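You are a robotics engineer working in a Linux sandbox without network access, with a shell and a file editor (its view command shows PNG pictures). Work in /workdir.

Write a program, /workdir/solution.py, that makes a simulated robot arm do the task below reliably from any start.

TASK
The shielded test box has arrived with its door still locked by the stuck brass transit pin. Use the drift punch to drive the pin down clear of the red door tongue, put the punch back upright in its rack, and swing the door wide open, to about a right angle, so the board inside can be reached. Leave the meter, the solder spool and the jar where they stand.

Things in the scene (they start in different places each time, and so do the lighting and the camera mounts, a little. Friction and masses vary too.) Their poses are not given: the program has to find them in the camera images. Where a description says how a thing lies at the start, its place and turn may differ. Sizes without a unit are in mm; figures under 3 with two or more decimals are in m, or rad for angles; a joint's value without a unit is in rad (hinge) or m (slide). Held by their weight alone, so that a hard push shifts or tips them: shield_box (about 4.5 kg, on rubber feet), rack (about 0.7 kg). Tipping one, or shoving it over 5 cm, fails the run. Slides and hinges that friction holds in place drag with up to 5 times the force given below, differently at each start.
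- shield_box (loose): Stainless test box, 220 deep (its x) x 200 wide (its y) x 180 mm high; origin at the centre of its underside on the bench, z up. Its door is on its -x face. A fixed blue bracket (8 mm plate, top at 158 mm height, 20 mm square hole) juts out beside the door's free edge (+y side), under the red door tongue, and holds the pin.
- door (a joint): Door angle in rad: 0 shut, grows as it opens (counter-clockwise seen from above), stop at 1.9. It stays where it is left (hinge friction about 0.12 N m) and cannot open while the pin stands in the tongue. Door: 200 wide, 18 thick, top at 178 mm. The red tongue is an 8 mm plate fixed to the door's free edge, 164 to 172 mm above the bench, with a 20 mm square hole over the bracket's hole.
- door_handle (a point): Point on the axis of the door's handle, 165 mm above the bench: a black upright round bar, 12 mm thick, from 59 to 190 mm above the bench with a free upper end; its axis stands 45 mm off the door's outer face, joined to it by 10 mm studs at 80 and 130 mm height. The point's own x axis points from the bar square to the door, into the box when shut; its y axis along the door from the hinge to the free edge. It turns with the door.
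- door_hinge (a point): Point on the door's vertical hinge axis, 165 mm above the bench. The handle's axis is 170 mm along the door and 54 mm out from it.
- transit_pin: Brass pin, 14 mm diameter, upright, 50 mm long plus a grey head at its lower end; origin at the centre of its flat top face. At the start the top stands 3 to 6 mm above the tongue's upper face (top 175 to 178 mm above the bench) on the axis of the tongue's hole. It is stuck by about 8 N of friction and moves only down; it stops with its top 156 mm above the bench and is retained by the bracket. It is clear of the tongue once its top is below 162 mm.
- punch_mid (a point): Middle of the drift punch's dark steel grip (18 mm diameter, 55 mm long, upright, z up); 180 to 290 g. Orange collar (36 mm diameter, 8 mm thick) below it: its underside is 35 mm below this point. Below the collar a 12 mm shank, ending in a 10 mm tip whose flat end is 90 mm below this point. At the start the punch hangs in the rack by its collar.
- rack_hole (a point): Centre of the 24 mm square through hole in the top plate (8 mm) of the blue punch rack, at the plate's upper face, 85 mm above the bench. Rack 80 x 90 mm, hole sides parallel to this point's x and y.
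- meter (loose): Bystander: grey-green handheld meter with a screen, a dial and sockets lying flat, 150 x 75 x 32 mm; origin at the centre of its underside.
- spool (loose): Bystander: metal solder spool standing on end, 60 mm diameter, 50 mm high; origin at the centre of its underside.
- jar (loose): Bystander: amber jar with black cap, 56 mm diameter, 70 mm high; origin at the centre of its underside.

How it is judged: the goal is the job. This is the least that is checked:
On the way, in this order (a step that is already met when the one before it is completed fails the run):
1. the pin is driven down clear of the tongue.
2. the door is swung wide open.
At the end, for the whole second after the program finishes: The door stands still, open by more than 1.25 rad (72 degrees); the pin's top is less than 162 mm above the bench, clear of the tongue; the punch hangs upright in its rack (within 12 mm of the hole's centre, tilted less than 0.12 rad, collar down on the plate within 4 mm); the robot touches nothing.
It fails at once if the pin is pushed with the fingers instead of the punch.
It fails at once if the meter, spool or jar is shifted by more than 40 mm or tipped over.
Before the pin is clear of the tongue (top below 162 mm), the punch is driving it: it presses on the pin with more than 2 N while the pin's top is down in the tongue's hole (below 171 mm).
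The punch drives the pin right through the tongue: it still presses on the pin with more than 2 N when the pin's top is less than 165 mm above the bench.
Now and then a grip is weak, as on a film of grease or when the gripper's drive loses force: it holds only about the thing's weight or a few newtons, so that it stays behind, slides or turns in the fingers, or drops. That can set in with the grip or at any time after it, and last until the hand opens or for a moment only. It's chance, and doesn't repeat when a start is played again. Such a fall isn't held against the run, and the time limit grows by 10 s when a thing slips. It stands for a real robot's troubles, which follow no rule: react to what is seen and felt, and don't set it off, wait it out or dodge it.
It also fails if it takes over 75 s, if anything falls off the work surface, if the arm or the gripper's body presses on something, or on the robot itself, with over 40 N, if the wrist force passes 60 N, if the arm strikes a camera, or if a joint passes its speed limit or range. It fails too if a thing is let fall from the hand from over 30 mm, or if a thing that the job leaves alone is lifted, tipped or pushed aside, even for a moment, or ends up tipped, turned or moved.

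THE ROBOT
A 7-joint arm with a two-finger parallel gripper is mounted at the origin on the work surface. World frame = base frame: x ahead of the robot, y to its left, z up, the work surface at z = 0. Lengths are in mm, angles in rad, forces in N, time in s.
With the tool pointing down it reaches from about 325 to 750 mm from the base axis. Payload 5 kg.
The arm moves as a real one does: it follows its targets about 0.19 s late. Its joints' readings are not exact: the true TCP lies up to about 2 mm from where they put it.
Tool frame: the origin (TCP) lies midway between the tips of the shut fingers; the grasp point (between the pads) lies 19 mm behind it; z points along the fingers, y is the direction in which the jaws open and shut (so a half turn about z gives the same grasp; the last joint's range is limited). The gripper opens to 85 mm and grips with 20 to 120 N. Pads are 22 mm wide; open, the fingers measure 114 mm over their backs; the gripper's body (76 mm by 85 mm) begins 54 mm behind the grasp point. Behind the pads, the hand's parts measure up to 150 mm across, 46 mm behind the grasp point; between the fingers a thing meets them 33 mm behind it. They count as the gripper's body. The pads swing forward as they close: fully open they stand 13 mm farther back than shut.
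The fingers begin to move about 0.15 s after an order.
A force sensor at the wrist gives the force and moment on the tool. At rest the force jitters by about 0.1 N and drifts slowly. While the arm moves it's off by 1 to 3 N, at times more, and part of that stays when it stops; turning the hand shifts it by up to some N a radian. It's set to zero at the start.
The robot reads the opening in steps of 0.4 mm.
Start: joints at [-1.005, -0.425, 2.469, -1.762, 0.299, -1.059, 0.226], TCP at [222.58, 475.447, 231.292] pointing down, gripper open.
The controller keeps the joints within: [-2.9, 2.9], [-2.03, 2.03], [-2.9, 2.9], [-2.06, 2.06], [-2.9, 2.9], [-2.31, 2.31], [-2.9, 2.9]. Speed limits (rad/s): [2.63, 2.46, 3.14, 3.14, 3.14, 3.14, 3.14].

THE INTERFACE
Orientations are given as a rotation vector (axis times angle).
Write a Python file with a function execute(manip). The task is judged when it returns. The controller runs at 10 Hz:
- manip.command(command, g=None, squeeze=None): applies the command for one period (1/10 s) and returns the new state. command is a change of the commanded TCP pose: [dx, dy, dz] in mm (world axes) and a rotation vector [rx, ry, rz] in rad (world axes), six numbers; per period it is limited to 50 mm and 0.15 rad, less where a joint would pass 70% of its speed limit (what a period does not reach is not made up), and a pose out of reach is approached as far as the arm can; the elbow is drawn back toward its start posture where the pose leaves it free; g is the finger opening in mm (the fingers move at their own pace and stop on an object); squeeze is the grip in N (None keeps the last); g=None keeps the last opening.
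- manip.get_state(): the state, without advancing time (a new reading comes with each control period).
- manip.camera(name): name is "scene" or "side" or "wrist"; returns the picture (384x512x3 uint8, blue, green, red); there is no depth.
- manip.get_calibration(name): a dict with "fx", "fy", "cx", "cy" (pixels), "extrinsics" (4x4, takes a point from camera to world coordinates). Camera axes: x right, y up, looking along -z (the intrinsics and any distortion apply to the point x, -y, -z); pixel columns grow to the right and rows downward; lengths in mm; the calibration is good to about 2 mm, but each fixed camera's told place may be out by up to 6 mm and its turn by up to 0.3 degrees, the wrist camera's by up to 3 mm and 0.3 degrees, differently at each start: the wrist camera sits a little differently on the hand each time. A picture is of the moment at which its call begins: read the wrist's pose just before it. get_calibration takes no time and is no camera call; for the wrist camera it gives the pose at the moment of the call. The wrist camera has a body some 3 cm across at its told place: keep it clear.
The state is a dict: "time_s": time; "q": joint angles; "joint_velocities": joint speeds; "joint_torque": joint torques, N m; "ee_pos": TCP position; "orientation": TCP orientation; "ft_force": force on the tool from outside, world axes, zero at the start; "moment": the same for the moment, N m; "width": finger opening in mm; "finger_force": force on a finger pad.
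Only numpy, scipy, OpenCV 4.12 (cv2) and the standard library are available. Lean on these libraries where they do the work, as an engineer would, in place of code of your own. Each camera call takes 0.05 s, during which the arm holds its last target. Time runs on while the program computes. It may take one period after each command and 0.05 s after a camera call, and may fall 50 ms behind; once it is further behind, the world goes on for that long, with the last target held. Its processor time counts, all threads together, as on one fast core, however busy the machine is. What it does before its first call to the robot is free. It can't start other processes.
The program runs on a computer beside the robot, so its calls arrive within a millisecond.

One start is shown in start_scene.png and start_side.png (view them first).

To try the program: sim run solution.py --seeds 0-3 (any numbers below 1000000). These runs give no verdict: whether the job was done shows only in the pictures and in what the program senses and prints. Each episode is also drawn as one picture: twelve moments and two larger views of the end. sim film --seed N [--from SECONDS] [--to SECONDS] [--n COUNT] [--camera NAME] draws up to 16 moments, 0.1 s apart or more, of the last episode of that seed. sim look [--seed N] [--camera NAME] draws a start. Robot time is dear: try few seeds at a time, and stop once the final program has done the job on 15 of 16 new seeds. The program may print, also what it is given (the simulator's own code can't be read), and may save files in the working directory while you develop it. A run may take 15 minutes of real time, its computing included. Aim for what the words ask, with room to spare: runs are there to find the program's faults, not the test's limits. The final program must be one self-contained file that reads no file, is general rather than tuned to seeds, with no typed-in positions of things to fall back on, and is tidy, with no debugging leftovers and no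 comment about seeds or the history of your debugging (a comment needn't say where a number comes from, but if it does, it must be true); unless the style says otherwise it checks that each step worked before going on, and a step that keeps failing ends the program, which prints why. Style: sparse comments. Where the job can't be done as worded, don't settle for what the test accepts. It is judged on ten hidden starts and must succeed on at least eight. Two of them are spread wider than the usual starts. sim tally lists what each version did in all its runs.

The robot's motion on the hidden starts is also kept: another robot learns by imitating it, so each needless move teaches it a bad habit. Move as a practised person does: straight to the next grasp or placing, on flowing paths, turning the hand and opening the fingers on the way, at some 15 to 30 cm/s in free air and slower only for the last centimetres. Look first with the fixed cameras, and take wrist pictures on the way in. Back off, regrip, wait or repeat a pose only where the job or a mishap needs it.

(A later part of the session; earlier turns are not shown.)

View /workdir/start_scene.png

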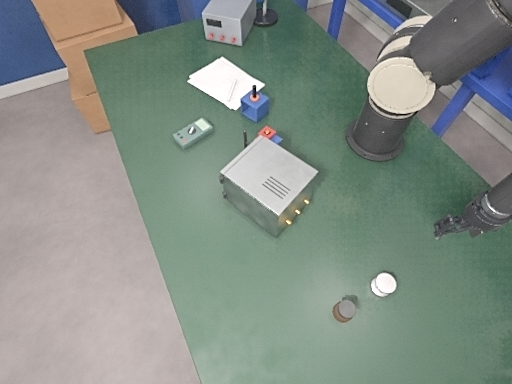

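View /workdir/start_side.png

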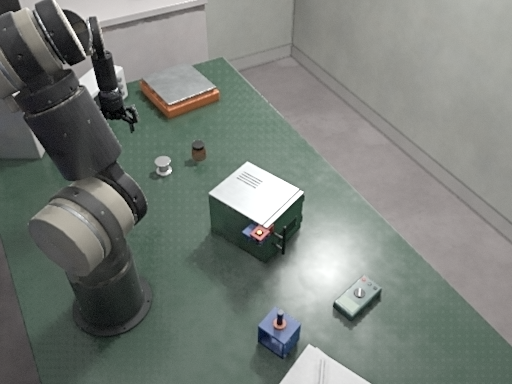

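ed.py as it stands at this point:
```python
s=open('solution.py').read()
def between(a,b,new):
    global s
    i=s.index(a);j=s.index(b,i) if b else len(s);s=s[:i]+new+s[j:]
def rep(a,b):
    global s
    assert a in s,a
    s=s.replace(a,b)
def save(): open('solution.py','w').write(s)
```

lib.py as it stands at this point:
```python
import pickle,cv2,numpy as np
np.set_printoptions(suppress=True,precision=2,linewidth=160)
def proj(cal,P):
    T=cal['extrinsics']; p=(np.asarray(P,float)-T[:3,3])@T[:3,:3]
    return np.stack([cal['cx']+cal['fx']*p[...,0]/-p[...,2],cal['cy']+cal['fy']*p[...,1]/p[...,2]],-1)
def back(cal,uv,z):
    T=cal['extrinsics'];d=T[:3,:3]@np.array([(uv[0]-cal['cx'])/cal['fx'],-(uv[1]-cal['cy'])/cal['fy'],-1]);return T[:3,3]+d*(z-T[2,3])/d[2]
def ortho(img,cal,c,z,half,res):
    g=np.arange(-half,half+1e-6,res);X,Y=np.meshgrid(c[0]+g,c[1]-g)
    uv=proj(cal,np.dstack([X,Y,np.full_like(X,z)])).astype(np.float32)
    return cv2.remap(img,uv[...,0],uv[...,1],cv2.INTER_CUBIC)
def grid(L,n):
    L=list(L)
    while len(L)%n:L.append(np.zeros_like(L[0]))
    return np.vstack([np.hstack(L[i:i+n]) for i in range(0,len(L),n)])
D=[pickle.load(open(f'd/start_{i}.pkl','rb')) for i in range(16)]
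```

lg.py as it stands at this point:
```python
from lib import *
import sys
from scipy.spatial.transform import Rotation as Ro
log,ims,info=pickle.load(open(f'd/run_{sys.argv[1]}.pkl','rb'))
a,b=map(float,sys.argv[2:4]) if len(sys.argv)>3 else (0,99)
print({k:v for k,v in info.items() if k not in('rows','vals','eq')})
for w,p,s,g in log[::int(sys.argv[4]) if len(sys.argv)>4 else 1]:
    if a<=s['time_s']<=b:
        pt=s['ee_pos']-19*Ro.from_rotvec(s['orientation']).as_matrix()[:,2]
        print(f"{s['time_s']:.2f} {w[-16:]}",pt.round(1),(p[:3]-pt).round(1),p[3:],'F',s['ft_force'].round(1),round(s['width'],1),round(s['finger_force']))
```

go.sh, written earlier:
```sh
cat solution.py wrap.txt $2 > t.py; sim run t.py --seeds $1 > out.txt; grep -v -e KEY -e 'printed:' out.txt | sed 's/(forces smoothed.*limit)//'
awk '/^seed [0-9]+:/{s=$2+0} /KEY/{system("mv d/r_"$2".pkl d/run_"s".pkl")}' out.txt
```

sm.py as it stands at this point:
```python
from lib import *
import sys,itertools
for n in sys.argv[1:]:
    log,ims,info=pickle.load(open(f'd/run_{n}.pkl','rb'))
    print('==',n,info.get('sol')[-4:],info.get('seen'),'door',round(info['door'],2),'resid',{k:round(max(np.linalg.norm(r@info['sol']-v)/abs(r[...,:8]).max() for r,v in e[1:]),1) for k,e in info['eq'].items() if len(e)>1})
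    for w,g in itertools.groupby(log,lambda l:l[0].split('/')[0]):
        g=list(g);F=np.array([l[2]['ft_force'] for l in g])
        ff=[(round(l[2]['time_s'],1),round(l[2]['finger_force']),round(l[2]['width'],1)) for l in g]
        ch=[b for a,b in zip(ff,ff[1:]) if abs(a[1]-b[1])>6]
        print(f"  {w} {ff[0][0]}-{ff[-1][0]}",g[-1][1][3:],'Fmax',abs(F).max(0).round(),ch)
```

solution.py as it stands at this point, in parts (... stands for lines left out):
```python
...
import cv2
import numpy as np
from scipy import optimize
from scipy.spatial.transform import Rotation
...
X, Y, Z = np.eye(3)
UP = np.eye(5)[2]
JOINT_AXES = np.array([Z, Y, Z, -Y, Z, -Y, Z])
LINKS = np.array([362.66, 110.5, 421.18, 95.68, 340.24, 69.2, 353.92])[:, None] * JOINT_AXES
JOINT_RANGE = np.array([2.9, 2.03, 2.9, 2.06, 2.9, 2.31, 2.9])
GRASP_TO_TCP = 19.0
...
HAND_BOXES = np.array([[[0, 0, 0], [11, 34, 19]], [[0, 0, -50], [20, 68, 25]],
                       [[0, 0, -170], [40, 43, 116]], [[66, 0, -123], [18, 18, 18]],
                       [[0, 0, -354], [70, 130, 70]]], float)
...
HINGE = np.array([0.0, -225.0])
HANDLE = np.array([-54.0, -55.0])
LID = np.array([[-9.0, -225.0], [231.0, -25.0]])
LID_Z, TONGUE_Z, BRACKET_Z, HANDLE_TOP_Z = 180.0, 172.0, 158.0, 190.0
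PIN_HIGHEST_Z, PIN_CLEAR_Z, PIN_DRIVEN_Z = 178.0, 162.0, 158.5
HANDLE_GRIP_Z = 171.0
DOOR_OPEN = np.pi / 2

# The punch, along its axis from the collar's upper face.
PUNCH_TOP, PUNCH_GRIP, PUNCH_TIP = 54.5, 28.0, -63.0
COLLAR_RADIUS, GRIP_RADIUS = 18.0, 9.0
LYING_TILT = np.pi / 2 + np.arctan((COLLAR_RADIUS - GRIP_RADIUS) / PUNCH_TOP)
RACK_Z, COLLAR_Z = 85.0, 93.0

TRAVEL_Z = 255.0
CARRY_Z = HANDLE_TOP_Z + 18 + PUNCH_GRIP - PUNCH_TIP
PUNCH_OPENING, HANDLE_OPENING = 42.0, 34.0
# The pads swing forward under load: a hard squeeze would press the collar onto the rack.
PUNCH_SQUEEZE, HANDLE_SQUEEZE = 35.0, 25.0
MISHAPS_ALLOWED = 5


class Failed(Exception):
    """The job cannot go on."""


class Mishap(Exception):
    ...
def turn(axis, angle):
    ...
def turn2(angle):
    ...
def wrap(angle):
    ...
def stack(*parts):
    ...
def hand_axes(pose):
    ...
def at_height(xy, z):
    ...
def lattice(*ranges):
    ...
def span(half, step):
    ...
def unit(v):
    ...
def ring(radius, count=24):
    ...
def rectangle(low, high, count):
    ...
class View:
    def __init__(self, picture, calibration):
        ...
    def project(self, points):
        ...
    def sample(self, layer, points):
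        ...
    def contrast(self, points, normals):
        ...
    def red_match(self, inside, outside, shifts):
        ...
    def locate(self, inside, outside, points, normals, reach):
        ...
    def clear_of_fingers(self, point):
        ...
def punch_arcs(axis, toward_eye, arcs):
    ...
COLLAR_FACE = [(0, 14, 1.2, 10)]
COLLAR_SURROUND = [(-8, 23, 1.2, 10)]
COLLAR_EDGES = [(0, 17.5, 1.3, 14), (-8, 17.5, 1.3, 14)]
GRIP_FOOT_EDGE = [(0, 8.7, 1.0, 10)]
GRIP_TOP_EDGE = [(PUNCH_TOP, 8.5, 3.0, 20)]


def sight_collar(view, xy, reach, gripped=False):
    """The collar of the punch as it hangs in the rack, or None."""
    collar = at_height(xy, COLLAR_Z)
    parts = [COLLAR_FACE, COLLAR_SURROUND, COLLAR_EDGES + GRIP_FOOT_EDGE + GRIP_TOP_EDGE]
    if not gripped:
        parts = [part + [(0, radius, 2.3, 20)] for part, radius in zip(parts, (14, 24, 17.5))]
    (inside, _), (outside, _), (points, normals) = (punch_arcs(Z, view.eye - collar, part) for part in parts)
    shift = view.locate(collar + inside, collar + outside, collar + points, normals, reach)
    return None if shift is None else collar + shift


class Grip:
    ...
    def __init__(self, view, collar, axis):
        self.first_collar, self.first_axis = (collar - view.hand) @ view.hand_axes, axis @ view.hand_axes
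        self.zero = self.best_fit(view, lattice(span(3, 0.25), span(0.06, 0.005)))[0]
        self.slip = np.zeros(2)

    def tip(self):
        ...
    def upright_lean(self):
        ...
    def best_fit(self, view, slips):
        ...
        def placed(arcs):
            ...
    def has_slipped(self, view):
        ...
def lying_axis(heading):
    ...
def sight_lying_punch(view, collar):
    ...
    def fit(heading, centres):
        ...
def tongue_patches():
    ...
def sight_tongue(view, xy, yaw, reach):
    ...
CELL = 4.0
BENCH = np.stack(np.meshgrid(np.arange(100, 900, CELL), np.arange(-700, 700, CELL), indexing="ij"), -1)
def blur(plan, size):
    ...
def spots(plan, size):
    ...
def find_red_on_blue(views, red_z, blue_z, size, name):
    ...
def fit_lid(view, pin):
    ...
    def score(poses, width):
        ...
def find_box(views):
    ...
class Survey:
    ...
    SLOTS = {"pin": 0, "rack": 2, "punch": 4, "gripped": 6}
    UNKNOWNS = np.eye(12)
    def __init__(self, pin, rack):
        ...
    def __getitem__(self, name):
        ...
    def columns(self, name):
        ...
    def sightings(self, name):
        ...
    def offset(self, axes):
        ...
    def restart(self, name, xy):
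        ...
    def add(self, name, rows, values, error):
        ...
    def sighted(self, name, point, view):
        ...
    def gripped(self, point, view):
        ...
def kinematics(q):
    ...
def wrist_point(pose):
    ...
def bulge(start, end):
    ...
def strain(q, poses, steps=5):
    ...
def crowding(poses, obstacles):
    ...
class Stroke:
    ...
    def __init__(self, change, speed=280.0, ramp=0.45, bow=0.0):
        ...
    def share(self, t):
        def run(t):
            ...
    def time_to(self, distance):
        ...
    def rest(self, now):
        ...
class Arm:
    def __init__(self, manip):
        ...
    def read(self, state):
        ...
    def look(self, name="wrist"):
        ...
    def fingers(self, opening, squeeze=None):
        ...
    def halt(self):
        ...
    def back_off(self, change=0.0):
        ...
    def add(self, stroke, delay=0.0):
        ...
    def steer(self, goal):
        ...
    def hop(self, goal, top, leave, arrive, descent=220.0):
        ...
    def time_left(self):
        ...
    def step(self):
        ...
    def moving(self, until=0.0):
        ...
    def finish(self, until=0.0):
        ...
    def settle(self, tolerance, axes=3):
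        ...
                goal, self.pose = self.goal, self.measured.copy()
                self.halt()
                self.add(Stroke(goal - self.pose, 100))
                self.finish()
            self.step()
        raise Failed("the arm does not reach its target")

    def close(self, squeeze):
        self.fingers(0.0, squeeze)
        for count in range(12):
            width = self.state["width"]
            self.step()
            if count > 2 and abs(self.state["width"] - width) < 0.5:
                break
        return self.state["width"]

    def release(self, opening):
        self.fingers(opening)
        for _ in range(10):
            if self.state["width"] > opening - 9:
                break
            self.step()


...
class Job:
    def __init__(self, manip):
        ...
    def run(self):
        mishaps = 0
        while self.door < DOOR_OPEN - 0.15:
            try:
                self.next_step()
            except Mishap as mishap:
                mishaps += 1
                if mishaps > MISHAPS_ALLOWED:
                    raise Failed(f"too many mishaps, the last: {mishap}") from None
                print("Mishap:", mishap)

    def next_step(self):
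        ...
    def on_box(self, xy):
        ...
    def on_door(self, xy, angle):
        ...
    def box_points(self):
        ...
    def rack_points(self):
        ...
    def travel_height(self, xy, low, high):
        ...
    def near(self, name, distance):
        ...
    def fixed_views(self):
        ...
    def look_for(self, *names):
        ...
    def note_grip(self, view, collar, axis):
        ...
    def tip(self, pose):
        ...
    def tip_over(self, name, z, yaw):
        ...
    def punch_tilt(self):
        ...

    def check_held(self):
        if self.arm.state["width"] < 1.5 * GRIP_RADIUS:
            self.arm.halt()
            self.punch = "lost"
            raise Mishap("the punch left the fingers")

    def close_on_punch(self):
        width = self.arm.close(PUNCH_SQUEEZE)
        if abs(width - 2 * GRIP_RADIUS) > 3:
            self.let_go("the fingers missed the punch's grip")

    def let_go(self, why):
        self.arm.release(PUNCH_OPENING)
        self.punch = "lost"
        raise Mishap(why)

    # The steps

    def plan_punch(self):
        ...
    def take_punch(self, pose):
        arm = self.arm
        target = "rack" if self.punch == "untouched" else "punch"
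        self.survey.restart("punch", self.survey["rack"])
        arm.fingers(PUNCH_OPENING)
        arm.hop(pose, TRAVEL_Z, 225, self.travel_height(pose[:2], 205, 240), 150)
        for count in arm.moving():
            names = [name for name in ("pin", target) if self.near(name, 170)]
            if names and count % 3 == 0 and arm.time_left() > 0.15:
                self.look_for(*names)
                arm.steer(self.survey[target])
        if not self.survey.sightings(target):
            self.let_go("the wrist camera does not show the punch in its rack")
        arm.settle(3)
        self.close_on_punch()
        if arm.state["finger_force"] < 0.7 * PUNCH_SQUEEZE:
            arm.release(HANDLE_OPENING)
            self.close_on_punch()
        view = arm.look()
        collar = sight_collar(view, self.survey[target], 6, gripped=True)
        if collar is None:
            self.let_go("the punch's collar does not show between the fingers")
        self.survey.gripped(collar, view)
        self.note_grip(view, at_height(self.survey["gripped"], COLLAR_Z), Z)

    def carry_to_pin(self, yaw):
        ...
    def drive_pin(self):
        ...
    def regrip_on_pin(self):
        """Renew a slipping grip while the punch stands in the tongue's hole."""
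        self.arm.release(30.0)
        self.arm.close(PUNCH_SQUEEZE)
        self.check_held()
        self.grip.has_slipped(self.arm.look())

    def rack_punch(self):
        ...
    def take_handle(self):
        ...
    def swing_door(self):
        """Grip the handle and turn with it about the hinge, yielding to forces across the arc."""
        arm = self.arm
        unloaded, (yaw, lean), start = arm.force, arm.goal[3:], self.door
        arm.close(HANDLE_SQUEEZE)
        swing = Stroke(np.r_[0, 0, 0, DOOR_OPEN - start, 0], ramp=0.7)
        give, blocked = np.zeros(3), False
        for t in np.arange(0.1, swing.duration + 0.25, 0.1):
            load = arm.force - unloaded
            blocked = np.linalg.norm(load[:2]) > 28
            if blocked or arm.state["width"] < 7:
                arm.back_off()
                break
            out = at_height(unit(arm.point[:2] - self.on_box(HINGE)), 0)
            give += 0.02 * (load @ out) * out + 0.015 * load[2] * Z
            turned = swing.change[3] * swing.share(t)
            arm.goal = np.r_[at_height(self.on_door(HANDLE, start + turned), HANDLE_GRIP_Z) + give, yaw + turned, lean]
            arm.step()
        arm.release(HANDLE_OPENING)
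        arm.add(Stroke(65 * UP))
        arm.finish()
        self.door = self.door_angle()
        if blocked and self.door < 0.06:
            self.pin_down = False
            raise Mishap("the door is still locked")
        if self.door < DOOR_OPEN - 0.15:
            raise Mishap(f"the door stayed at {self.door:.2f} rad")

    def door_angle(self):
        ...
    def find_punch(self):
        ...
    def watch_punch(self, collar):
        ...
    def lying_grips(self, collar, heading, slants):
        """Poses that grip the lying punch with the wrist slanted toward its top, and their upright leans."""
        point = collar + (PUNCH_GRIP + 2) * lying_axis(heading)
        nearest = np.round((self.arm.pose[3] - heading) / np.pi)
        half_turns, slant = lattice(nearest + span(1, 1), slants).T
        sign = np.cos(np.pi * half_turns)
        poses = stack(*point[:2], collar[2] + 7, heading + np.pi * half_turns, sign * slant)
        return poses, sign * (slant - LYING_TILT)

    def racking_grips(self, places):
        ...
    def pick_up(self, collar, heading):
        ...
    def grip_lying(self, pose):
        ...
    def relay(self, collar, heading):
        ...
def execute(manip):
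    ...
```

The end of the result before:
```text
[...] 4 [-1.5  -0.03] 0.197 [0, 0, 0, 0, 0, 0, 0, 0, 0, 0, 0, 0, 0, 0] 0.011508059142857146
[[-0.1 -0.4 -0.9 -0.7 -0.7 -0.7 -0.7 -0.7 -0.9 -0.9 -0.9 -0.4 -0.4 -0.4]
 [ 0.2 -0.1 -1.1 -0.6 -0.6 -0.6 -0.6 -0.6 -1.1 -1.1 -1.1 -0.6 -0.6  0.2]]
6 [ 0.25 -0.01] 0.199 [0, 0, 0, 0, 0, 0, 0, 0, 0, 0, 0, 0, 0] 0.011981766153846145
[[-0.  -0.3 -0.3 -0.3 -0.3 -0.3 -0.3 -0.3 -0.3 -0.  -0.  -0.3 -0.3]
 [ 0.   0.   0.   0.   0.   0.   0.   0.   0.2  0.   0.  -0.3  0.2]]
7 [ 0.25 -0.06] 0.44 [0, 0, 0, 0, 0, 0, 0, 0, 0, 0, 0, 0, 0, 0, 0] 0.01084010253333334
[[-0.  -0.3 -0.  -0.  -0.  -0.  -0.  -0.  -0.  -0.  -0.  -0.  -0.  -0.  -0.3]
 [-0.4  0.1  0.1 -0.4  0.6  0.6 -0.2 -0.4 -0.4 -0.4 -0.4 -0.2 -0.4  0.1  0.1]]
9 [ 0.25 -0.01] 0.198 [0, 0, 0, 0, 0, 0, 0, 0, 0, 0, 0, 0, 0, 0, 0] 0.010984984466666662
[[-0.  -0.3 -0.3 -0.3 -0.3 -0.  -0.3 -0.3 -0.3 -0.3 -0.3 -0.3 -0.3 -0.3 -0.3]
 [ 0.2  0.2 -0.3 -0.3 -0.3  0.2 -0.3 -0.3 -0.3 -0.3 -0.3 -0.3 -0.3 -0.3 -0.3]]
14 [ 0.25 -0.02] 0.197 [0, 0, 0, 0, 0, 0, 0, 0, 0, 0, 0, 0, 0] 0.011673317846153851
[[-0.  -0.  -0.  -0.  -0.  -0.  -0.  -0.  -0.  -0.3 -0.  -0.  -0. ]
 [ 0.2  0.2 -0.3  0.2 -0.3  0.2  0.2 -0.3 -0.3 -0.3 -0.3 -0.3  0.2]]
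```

```bash
cd /workdir; sed -i 's/lattice(span(3, 0.25), span(0.06, 0.005))/lattice(span(3, 0.25), span(0.1, 0.005))/' solution.py; for s in 1 5 8 10; do sh go.sh $s; done; python sm.py 1 5 8 10
```

```text
seed 1: ran (22.96 s, 0.11 s of it while the program computed)
  peaks : {'wrist_N': 44.17, 'joint_speed': 0.46}
seed 1 drawn, picture: /workdir/pics/film_27_1.png
1 run
seed 5: ran (22.51 s, 0.11 s of it while the program computed)
  peaks : {'wrist_N': 48.79, 'joint_speed': 0.46}
seed 5 drawn, picture: /workdir/pics/film_28_5.png
1 run
seed 8: ran (23.4 s, 0.1 s of it while the program computed)
  peaks : {'wrist_N': 30.46, 'joint_speed': 0.34}
seed 8 drawn, picture: /workdir/pics/film_29_8.png
1 run
seed 10: ran (22.58 s, 0.08 s of it while the program computed)
  peaks : {'wrist_N': 23.4, 'joint_speed': 0.34}
seed 10 drawn, picture: /workdir/pics/film_30_10.png
1 run
== 1 [ 0.56  2.29 -0.47 -0.24] {'camera': 0, 'pin': 7, 'rack': 4, 'punch': 0, 'gripped': 2} door 1.58 resid {'pin': np.float64(0.8), 'rack': np.float64(0.7), 'gripped': np.float64(0.2)}
  take_punch 0.3-4.7 [-0.2  0.2] Fmax [ 6.  6. 43.] [(4.6, 37, 17.1)]
  carry_to_pin 4.8-7.8 [-0.2  0.2] Fmax [ 6.  6. 43.] []
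  drive_pin 8.0-10.0 [-0.2  0.2] Fmax [1. 1. 6.] []
  rack_punch 10.1-14.1 [-0.4  0.2] Fmax [1. 2. 5.] [(14.0, 0, 23.1)]
  take_handle 14.2-17.3 [-1.2 -0.3] Fmax [1. 2. 2.] []
  swing_door 17.4-21.4 [ 0.37 -0.3 ] Fmax [10.  9. 18.] [(17.7, 27, 11.0), (20.6, 0, 17.1)]
== 5 [-1.09 -0.02 -0.96  0.87] {'camera': 0, 'pin': 5, 'rack': 2, 'punch': 0, 'gripped': 2} door 1.58 resid {'pin': np.float64(0.6), 'rack': np.float64(0.3), 'gripped': np.float64(0.1)}
  take_punch 0.3-4.9 [-0.   0.2] Fmax [ 7.  4. 48.] [(4.8, 37, 17.1)]
  carry_to_pin 5.1-7.8 [-0.   0.2] Fmax [ 5.  3. 49.] []
  drive_pin 7.9-9.9 [-0.   0.2] Fmax [1. 1. 6.] []
  rack_punch 10.1-13.9 [-0.   0.2] Fmax [2. 2. 5.] [(13.8, 0, 23.1)]
  take_handle 14.0-16.9 [-1.  -0.1] Fmax [2. 2. 2.] []
  swing_door 17.0-21.0 [ 0.57 -0.1 ] Fmax [23. 17. 20.] [(17.2, 14, 13.5), (17.3, 27, 11.0), (20.2, 0, 17.1)]
== 8 [0.11 1.58 1.47 0.48] {'camera': 0, 'pin': 6, 'rack': 3, 'punch': 0, 'gripped': 2} door 1.57 resid {'pin': np.float64(0.8), 'rack': np.float64(1.3), 'gripped': np.float64(0.0)}
  take_punch 0.3-5.0 [0.6  0.28] Fmax [ 5.  3. 30.] [(4.9, 36, 17.1)]
  carry_to_pin 5.2-8.2 [0.6  0.28] Fmax [ 5.  3. 26.] []
  drive_pin 8.3-10.3 [0.6  0.28] Fmax [1. 1. 6.] []
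  rack_punch 10.4-14.4 [0.6  0.28] Fmax [2. 2. 6.] [(14.3, 0, 23.1)]
  take_handle 14.6-17.8 [0.6 0.4] Fmax [2. 2. 2.] []
  swing_door 17.9-21.9 [2.17 0.4 ] Fmax [ 9.  9. 11.] [(18.1, 27, 11.0), (21.1, 0, 17.1)]
== 10 [ 1.4   2.37 -0.98  0.6 ] {'camera': 0, 'pin': 6, 'rack': 3, 'punch': 0, 'gripped': 2} door 1.56 resid {'pin': np.float64(0.5), 'rack': np.float64(0.5), 'gripped': np.float64(0.1)}
  take_punch 0.3-5.1 [0.8  0.28] Fmax [ 3.  3. 23.] [(5.0, 35, 17.1)]
  carry_to_pin 5.2-7.8 [0.8  0.28] Fmax [ 3.  2. 19.] []
  drive_pin 8.0-10.0 [0.8  0.28] Fmax [1. 1. 7.] []
  rack_punch 10.1-13.9 [0.8  0.28] Fmax [1. 2. 5.] [(13.8, 0, 23.1)]
  take_handle 14.1-16.9 [0.2 0.2] Fmax [2. 1. 2.] []
  swing_door 17.0-21.0 [1.77 0.2 ] Fmax [ 6. 10. 15.] [(17.3, 27, 11.0), (20.2, 0, 17.1)]
```

```bash
cd /workdir; cat > f_close.txt <<'E'
def _c(self):
    arm=self.arm;z=arm.goal[2]
    for name,seq in [('direct',[(0,35,0)]*6),('pause22',[(22,20,0)]*4+[(0,35,0)]*4),('ramp',[(g,35,0) for g in(26,23,21,19,17,15,0,0,0)]),
                     ('rise',[(0,35,1)]*3+[(0,35,0)]*4),('20+rise',[(0,20,1)]*3+[(0,35,0)]*4),('ramp+rise',[(24,20,0),(21,20,.5),(18,20,.7),(15,20,.8),(0,35,0),(0,35,0),(0,35,0)]),('direct',[(0,35,0)]*6)]:
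        o=[]
        for g,sq,dz in seq:
            arm.fingers(g,sq);arm.goal[2]+=dz;arm.step();o.append(f"{arm.state['width']:.1f}/{arm.state['finger_force']:.0f}/F{arm.force[2]:.0f}/z{arm.point[2]-z:.1f}")
        print(name,*o);arm.release(42);arm.goal[2]=z
        arm.goal[:2]+=arm.axes[:2,1]*1.5*(1 if len(name)%2 else -1)
        for i in range(8):arm.step()
    raise Failed('x')
Job.close_on_punch=_c
E
sh go.sh 5 f_close.txt
```

```text
seed 5: ran (18.5 s, 0.1 s of it while the program computed)
  peaks : {'wrist_N': 48.74, 'joint_speed': 0.46}
    direct 42.0/0/F0/z1.5 36.0/0/F0/z1.4 21.4/0/F0/z1.2 17.1/37/F42/z0.9 17.1/38/F49/z0.9 17.1/38/F49/z0.9
    pause22 42.0/0/F-0/z0.2 36.0/0/F-0/z0.2 22.4/0/F-0/z0.3 22.1/0/F-0/z0.3 22.1/0/F-0/z0.3 17.1/35/F14/z0.3 17.1/34/F7/z0.3 17.1/34/F6/z0.3
    ramp 42.0/0/F-0/z0.2 36.0/0/F-0/z0.2 23.5/0/F-0/z0.2 21.0/0/F0/z0.2 19.2/0/F-0/z0.3 17.4/20/F6/z0.3 17.1/34/F7/z0.3 17.1/34/F7/z0.3 17.1/34/F7/z0.3
    rise 42.0/0/F0/z0.3 36.0/0/F-0/z0.5 21.4/0/F-1/z1.2 17.1/35/F-2/z2.3 17.1/35/F-2/z3.0 17.1/35/F-2/z3.2 17.1/35/F-2/z3.3
    20+rise 42.0/0/F-0/z0.3 36.0/0/F-0/z0.4 21.4/2/F1/z1.0 17.1/35/F-2/z2.1 17.1/35/F-2/z2.9 17.1/35/F-2/z3.2 17.1/35/F-2/z3.2
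    ramp+rise 42.0/0/F-0/z0.3 36.0/0/F-0/z0.3 21.7/0/F-0/z0.3 18.2/0/F0/z0.5 17.1/34/F-2/z1.3 17.1/34/F-2/z2.0 17.1/34/F-2/z2.2
    direct 42.0/0/F0/z0.3 36.0/0/F-0/z0.3 21.4/0/F-0/z0.3 17.1/35/F11/z0.3 17.1/35/F10/z0.3 17.1/35/F10/z0.3
    Stopped: x
seed 5 drawn, picture: /workdir/pics/film_31_5.png
1 run
```

```bash
cd /workdir; python - <<'E'
from ed import *
between("    def close(self","    def release",'''    def close(self, squeeze, rise=0.0):
        """Shut the fingers while rising a little; returns how far the thing gripped has come up."""
        self.fingers(0.0, squeeze)
        bite = self.point[2]
        for count in range(12):
            width, z, free = self.state["width"], self.point[2], self.state["finger_force"] < 5
            if count < 3:
                self.goal[2] += rise / 3
            self.step()
            if free:
                bite = (z + self.point[2]) / 2
            if count > 2 and abs(self.state["width"] - width) < 0.5:
                break
        return max(self.point[2] - bite, 0.0)

''')
between("    def close_on_punch","    def let_go",'''    def close_on_punch(self):
        """Rising while closing keeps the pads from pressing the punch onto its support."""
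        lifted = self.arm.close(SQUEEZE, rise=2.4)
        if abs(self.arm.state["width"] - 2 * GRIP_RADIUS) > 3:
            self.let_go("the fingers missed the punch's grip")
        return lifted

''')
between("# The pads swing forward","MISHAPS_ALLOWED","""# A light grip: the punch slides in it before the wrist is overloaded.
SQUEEZE = 25.0
""")
rep("arm.close(HANDLE_SQUEEZE)","arm.close(SQUEEZE)")
rep("self.arm.close(PUNCH_SQUEEZE)","self.arm.close(SQUEEZE, rise=2.4)")
rep('''        self.close_on_punch()
        if arm.state["finger_force"] < 0.7 * PUNCH_SQUEEZE:
            arm.release(HANDLE_OPENING)
            self.close_on_punch()
        view = arm.look()
        collar = sight_collar(view, self.survey[target], 6, gripped=True)''','''        lifted = self.close_on_punch()
        if arm.state["finger_force"] < 0.7 * SQUEEZE:
            arm.release(PUNCH_OPENING)
            lifted = self.close_on_punch()
        view = arm.look()
        collar = sight_collar(view, self.survey[target], 6, gripped=True, z=COLLAR_Z + lifted)''')
rep('at_height(self.survey["gripped"], COLLAR_Z), Z)','at_height(self.survey["gripped"], collar[2]), Z)')
rep("reach, gripped=False):","reach, gripped=False, z=COLLAR_Z):")
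rep("collar = at_height(xy, COLLAR_Z)","collar = at_height(xy, z)")
rep("54.5, 28.0, -63.0","54.5, 27.0, -63.0")
rep("(PUNCH_GRIP + 2)","(PUNCH_GRIP + 3)")
save()
E
cat > f_deep.txt <<'E'
PIN_DRIVEN_Z=154.5
def _stop(self): raise Failed('x')
Job.take_handle=_stop
E
cat > h.py <<'E'
from lib import *
from solution import *
import sys
for n in sys.argv[1:]:
    log,ims,info=pickle.load(open(f'd/run_{n}.pkl','rb'))
    L=[l for l in log if l[0] in('swing_door','open_door')];k=[i for i,l in enumerate(L) if l[2]['width']<15][0]
    print(n,'jaws',hand_axes(L[k][1])[:2,1]@turn2(info['box_yaw']),*[(l[2]['ft_force'][:2]@turn2(info['box_yaw'])).round() for l in L[k:k+4]])
E
python h.py 1 2 3 4 6 7 8 9 10 14
sh go.sh 11-13 f_deep.txt; python sm.py 11 12 13; for s in 11 12 13; do python lg.py $s | grep -A2 drive_pin | tail -12; python lg.py $s | grep take_punch | tail -3; done
```

```text
1 jaws [0.07 1.  ] [1. 0.] [ 3. -1.] [ 4. -0.] [ 4. -0.]
2 jaws [-0.88 -0.47] [3. 5.] [1. 0.] [0. 0.] [1. 0.]
3 jaws [-0.27  0.96] [-0.  1.] [-3.  2.] [-3.  2.] [-3.  2.]
4 jaws [-0.96 -0.29] [1. 0.] [1. 1.] [3. 1.] [2. 1.]
6 jaws [-0.93 -0.37] [-0. -0.] [-2. -1.] [-0. -2.] [-1. -1.]
7 jaws [-0.97 -0.24] [-1. -0.] [-4.  2.] [-3.  3.] [-2.  3.]
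8 jaws [-0.98 -0.21] [9. 1.] [ 2. -3.] [ 3. -4.] [ 3. -3.]
9 jaws [-1.   -0.02] [-0.  0.] [-3. -2.] [-2. -1.] [-2. -1.]
10 jaws [-1.   -0.08] [-0.  0.] [ 1. -1.] [ 2. -0.] [ 2. -0.]
14 jaws [-0.83 -0.55] [9. 7.] [1. 0.] [3. 0.] [3. 1.]
seed 11: ran (15.57 s, 0.12 s of it while the program computed)
  peaks : {'wrist_N': 6.1, 'joint_speed': 0.37}
    Stopped: x
seed 12: ran (28.56 s, 0.11 s of it while the program computed)
  peaks : {'wrist_N': 27.77, 'joint_speed': 0.62}
    SLIP [3.75 0.  ] at [405. 164. 266.]
    SLIP [ 5.9   -0.121] at [405. 164. 259.]
    Mishap: the push ended with the punch's tip at 173 mm and 9 N
    SLIP [-1.225e+01  5.000e-03] at [ 462. -150.  295.]
    Stopped: x
seed 13: ran (15.86 s, 0.11 s of it while the program computed)
  peaks : {'wrist_N': 26.79, 'joint_speed': 0.31}
    SLIP [2.65  0.005] at [488. -15. 248.]
    SLIP [4.8   0.007] at [488. -15. 245.]
    Stopped: x
seed 11 drawn, picture: /workdir/pics/film_34_11.png
seed 12 drawn, picture: /workdir/pics/film_34_12.png
seed 13 drawn, picture: /workdir/pics/film_34_13.png
3 run
== 11 [ 1.98  0.33  3.25 -1.48] {'camera': 0, 'pin': 5, 'rack': 3, 'punch': 0, 'gripped': 2} door 0.0 resid {'pin': np.float64(2.9), 'rack': np.float64(1.6), 'gripped': np.float64(0.2)}
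  take_punch 0.3-4.8 [0.6 0.2] Fmax [2. 2. 2.] [(4.7, 26, 17.4)]
  carry_to_pin 4.9-7.6 [0.6 0.2] Fmax [2. 3. 4.] []
  drive_pin 7.8-10.0 [0.6 0.2] Fmax [1. 1. 7.] []
  rack_punch 10.2-14.1 [0.6 0.2] Fmax [1. 2. 6.] [(14.0, 0, 23.1)]
== 12 [-0.2   0.49  0.26 -0.38] {'camera': 0, 'pin': 7, 'rack': 3, 'punch': 4, 'gripped': 2} door 0.0 resid {'pin': np.float64(0.5), 'rack': np.float64(0.5), 'punch': np.float64(0.3), 'gripped': np.float64(0.0)}
  take_punch 0.3-4.7 [1.2 0.2] Fmax [2. 2. 2.] [(4.6, 25, 17.4)]
  carry_to_pin 4.9-7.6 [1.2 0.2] Fmax [2. 3. 4.] []
  drive_pin 7.7-9.1 [1.2 0.2] Fmax [1. 1. 6.] []
  rack_punch 9.2-15.2 [1.2 0.2] Fmax [1. 2. 4.] [(15.1, 0, 23.1)]
  take_punch 15.3-17.7 [1.2 0.2] Fmax [1. 2. 2.] [(17.6, 25, 17.4)]
  carry_to_pin 17.9-20.6 [1.2 0.2] Fmax [2. 2. 3.] []
  drive_pin 20.7-22.8 [1.2 0.2] Fmax [ 3.  1. 27.] []
  rack_punch 22.9-27.1 [1.2 0.2] Fmax [ 3.  2. 28.] [(27.0, 0, 23.1)]
== 13 [-0.28 -0.87  0.47 -0.35] {'camera': 0, 'pin': 4, 'rack': 3, 'punch': 0, 'gripped': 2} door 0.0 resid {'pin': np.float64(0.3), 'rack': np.float64(0.7), 'gripped': np.float64(0.0)}
  take_punch 0.3-4.8 [1.2 0.2] Fmax [3. 2. 2.] [(4.7, 26, 17.4)]
  carry_to_pin 5.0-7.2 [1.2 0.2] Fmax [2. 1. 3.] []
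  drive_pin 7.3-10.9 [1.2 0.2] Fmax [ 3.  2. 27.] [(9.3, 12, 17.8), (9.9, 27, 17.4), (10.5, 0, 23.1), (10.8, 27, 17.1)]
  rack_punch 11.1-14.4 [1.2  0.21] Fmax [2. 3. 4.] [(14.3, 0, 23.1)]
8.97 drive_pin [470.  157.3 260.9] [-0.1 -0.3 -3.5] [0.6 0.2] F [-0.4  0.   6.2] 17.4 27
9.12 drive_pin [470.  157.3 258.7] [-0.1 -0.3 -2.9] [0.6 0.2] F [-0.5 -0.2  6.3] 17.4 27
9.22 drive_pin [470.1 157.3 257.5] [-0.1 -0.3 -3.3] [0.6 0.2] F [-0.3 -0.1  6.5] 17.4 27
9.32 drive_pin [470.1 157.3 256.1] [-0.1 -0.3 -3.4] [0.6 0.2] F [-0.4  0.3  6.4] 17.4 27
9.42 drive_pin [470.  157.3 254.5] [-0.1 -0.3 -3.2] [0.6 0.2] F [-0.2  0.2  6.6] 17.4 27
9.57 drive_pin [470.  157.3 252.5] [-0.1 -0.3 -2.3] [0.6 0.2] F [-0.5  0.2  6. ] 17.4 27
9.67 drive_pin [470.  157.3 251.5] [-0.1 -0.3 -2.1] [0.6 0.2] F [-0.2  0.5  6.1] 17.4 27
9.77 drive_pin [470.  157.3 250.6] [-0.1 -0.3 -1.9] [0.6 0.2] F [-0.4  0.6  6.3] 17.4 27
9.87 drive_pin [470.  157.3 249.8] [-0.1 -0.3 -1.6] [0.6 0.2] F [-0.2  0.6  6.4] 17.4 27
10.02 drive_pin [470.  157.3 248.9] [-0.1 -0.3 -1.2] [0.6 0.2] F [-0.5  0.4  6. ] 17.4 27
10.17 rack_punch [470.  157.3 248.4] [-0.1 -0.3  1.3] [0.6 0.2] F [-0.5  0.6  6.1] 17.4 27
10.27 rack_punch [470.  157.  248.6] [-0.1 -0.  12.3] [0.6 0.2] F [ 0.7  0.1 -1.6] 17.4 26
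4.07 take_punch [ 402.2 -231.5  126.8] [ 2.   2.8 -6.8] [0.6 0.2] F [-0.1 -0.7 -0.3] 42.0 0
4.17 take_punch [ 403.4 -229.8  123. ] [ 0.8  1.1 -3. ] [0.6 0.2] F [-0.2 -0.2 -0.4] 42.0 0
4.27 take_punch [ 404.4 -228.7  121.8] [-0.2  0.  -1.8] [0.6 0.2] F [-0.1  0.2 -0. ] 42.0 0
21.81 drive_pin [404.5 163.8 258.2] [-0.  -0.3 -2.6] [1.2 0.2] F [-1.  -0.1  6.1] 17.4 26
21.91 drive_pin [404.5 163.8 256.6] [ 0.  -0.3 -2.6] [1.2 0.2] F [-0.6  0.2  5.8] 17.4 25
22.06 drive_pin [404.4 163.7 254.4] [ 0.  -0.2 -2. ] [1.2 0.2] F [-0.8  0.7  5.7] 17.4 25
22.16 drive_pin [404.5 163.8 253.2] [-0.  -0.2 -2.4] [1.2 0.2] F [-1.3  0.5  5.9] 17.4 26
22.26 drive_pin [404.5 163.8 251.8] [ 0.  -0.3 -2.4] [1.2 0.2] F [-0.8 -0.   5.9] 17.4 26
22.36 drive_pin [404.5 163.8 250.3] [ 0.  -0.3 -2.1] [1.2 0.2] F [-1.   0.1  6. ] 17.4 26
22.51 drive_pin [404.4 163.7 248.4] [ 0.  -0.2 -1.2] [1.2 0.2] F [-1.1  0.4  5.4] 17.4 25
22.61 drive_pin [404.5 163.7 247.6] [ 0.  -0.2 -1. ] [1.2 0.2] F [-1.1  0.   5.5] 17.4 25
22.71 drive_pin [404.5 163.7 246.8] [-0.  -0.2 -0.8] [1.2 0.2] F [-1.6  0.3 13.8] 17.4 26
22.81 drive_pin [404.6 163.6 246.5] [-0.1  0.1  0.9] [1.2 0.2] F [-2.7  0.8 26.9] 17.4 28
22.91 rack_punch [404.6 163.5 246.4] [-0.1  0.2  3. ] [1.2 0.2] F [-2.9  1.5 28. ] 17.4 28
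23.01 rack_punch [404.3 163.5 247. ] [ 0.2  0.2 13.6] [1.2 0.2] F [0.5 1.2 1.1] 17.4 25
17.01 take_punch [ 469.7 -209.4  123.8] [ 3.3  2.4 -3.8] [1.2 0.2] F [-0.6 -0.3 -0.7] 42.0 0
17.11 take_punch [ 470.3 -209.3  119.9] [2.7 2.2 0.1] [1.2 0.2] F [-0.5 -0.1 -0.4] 42.0 0
17.21 take_punch [ 472.1 -207.9  119.8] [0.9 0.9 0.2] [1.2 0.2] F [-0.4  0.3  0.2] 42.0 0
9.31 drive_pin [487.7 -15.  248.6] [-0.  -0.2 -1.6] [1.2 0.2] F [-0.6  0.3  1.2] 17.8 12
9.41 drive_pin [487.7 -15.  247.8] [-0.  -0.2 -1.4] [1.2 0.2] F [-0.5  0.6  0.9] 17.8 11
9.56 drive_pin [487.7 -15.  247. ] [-0.  -0.2 -1.3] [1.2 0.2] F [-0.3  0.4  1.3] 17.8 11
9.66 drive_pin [487.7 -15.  246.5] [-0.1 -0.3 -1.5] [1.2 0.2] F [-0.3  0.4  1.2] 17.8 11
9.76 drive_pin [487.7 -15.  245.9] [-0.1 -0.3 -1.5] [1.2 0.2] F [-0.1  0.4  1.6] 17.8 11
9.86 drive_pin [487.8 -15.  245.3] [-0.1 -0.2 -1.4] [1.2 0.2] F [-0.7  0.8  6.4] 17.4 27
10.01 drive_pin [487.8 -15.  244.5] [-0.1 -0.2 -1.3] [1.2 0.2] F [-0.7  1.1  6.1] 17.4 27
10.11 drive_pin [487.8 -15.  244. ] [-0.1 -0.2 -1.4] [1.2 0.2] F [-0.8  0.7  6.3] 17.4 27
10.21 drive_pin [487.8 -15.1 243.6] [-0.1 -0.2 -1.5] [1.2 0.2] F [-1.4  1.3 17.6] 17.4 28
10.31 drive_pin [487.9 -15.3 243.3] [-0.1  0.2  0.8] [1.2 0.2] F [-2.9  1.9 27.2] 17.4 29
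10.41 in/regrip_on_pin [487.9 -15.3 243.3] [-0.1  0.2  0.8] [1.2 0.2] F [-2.7  1.9 26.2] 17.4 29
10.51 in/regrip_on_pin [487.8 -15.3 243.4] [0.  0.2 0.7] [1.2 0.2] F [0.  0.1 0.4] 23.1 0
4.11 take_punch [ 488.8 -228.5  132.5] [  0.3   0.9 -12.4] [1.2 0.2] F [ 0.5  0.2 -1. ] 42.0 0
4.21 take_punch [ 488.  -228.7  124.6] [ 1.1  1.  -4.6] [1.2 0.2] F [-0.1  0.4 -0.9] 42.0 0
4.31 take_punch [ 488.3 -228.6  121.5] [ 0.9  0.9 -1.5] [1.2 0.2] F [ 0.6  0.  -0. ] 42.0 0
```

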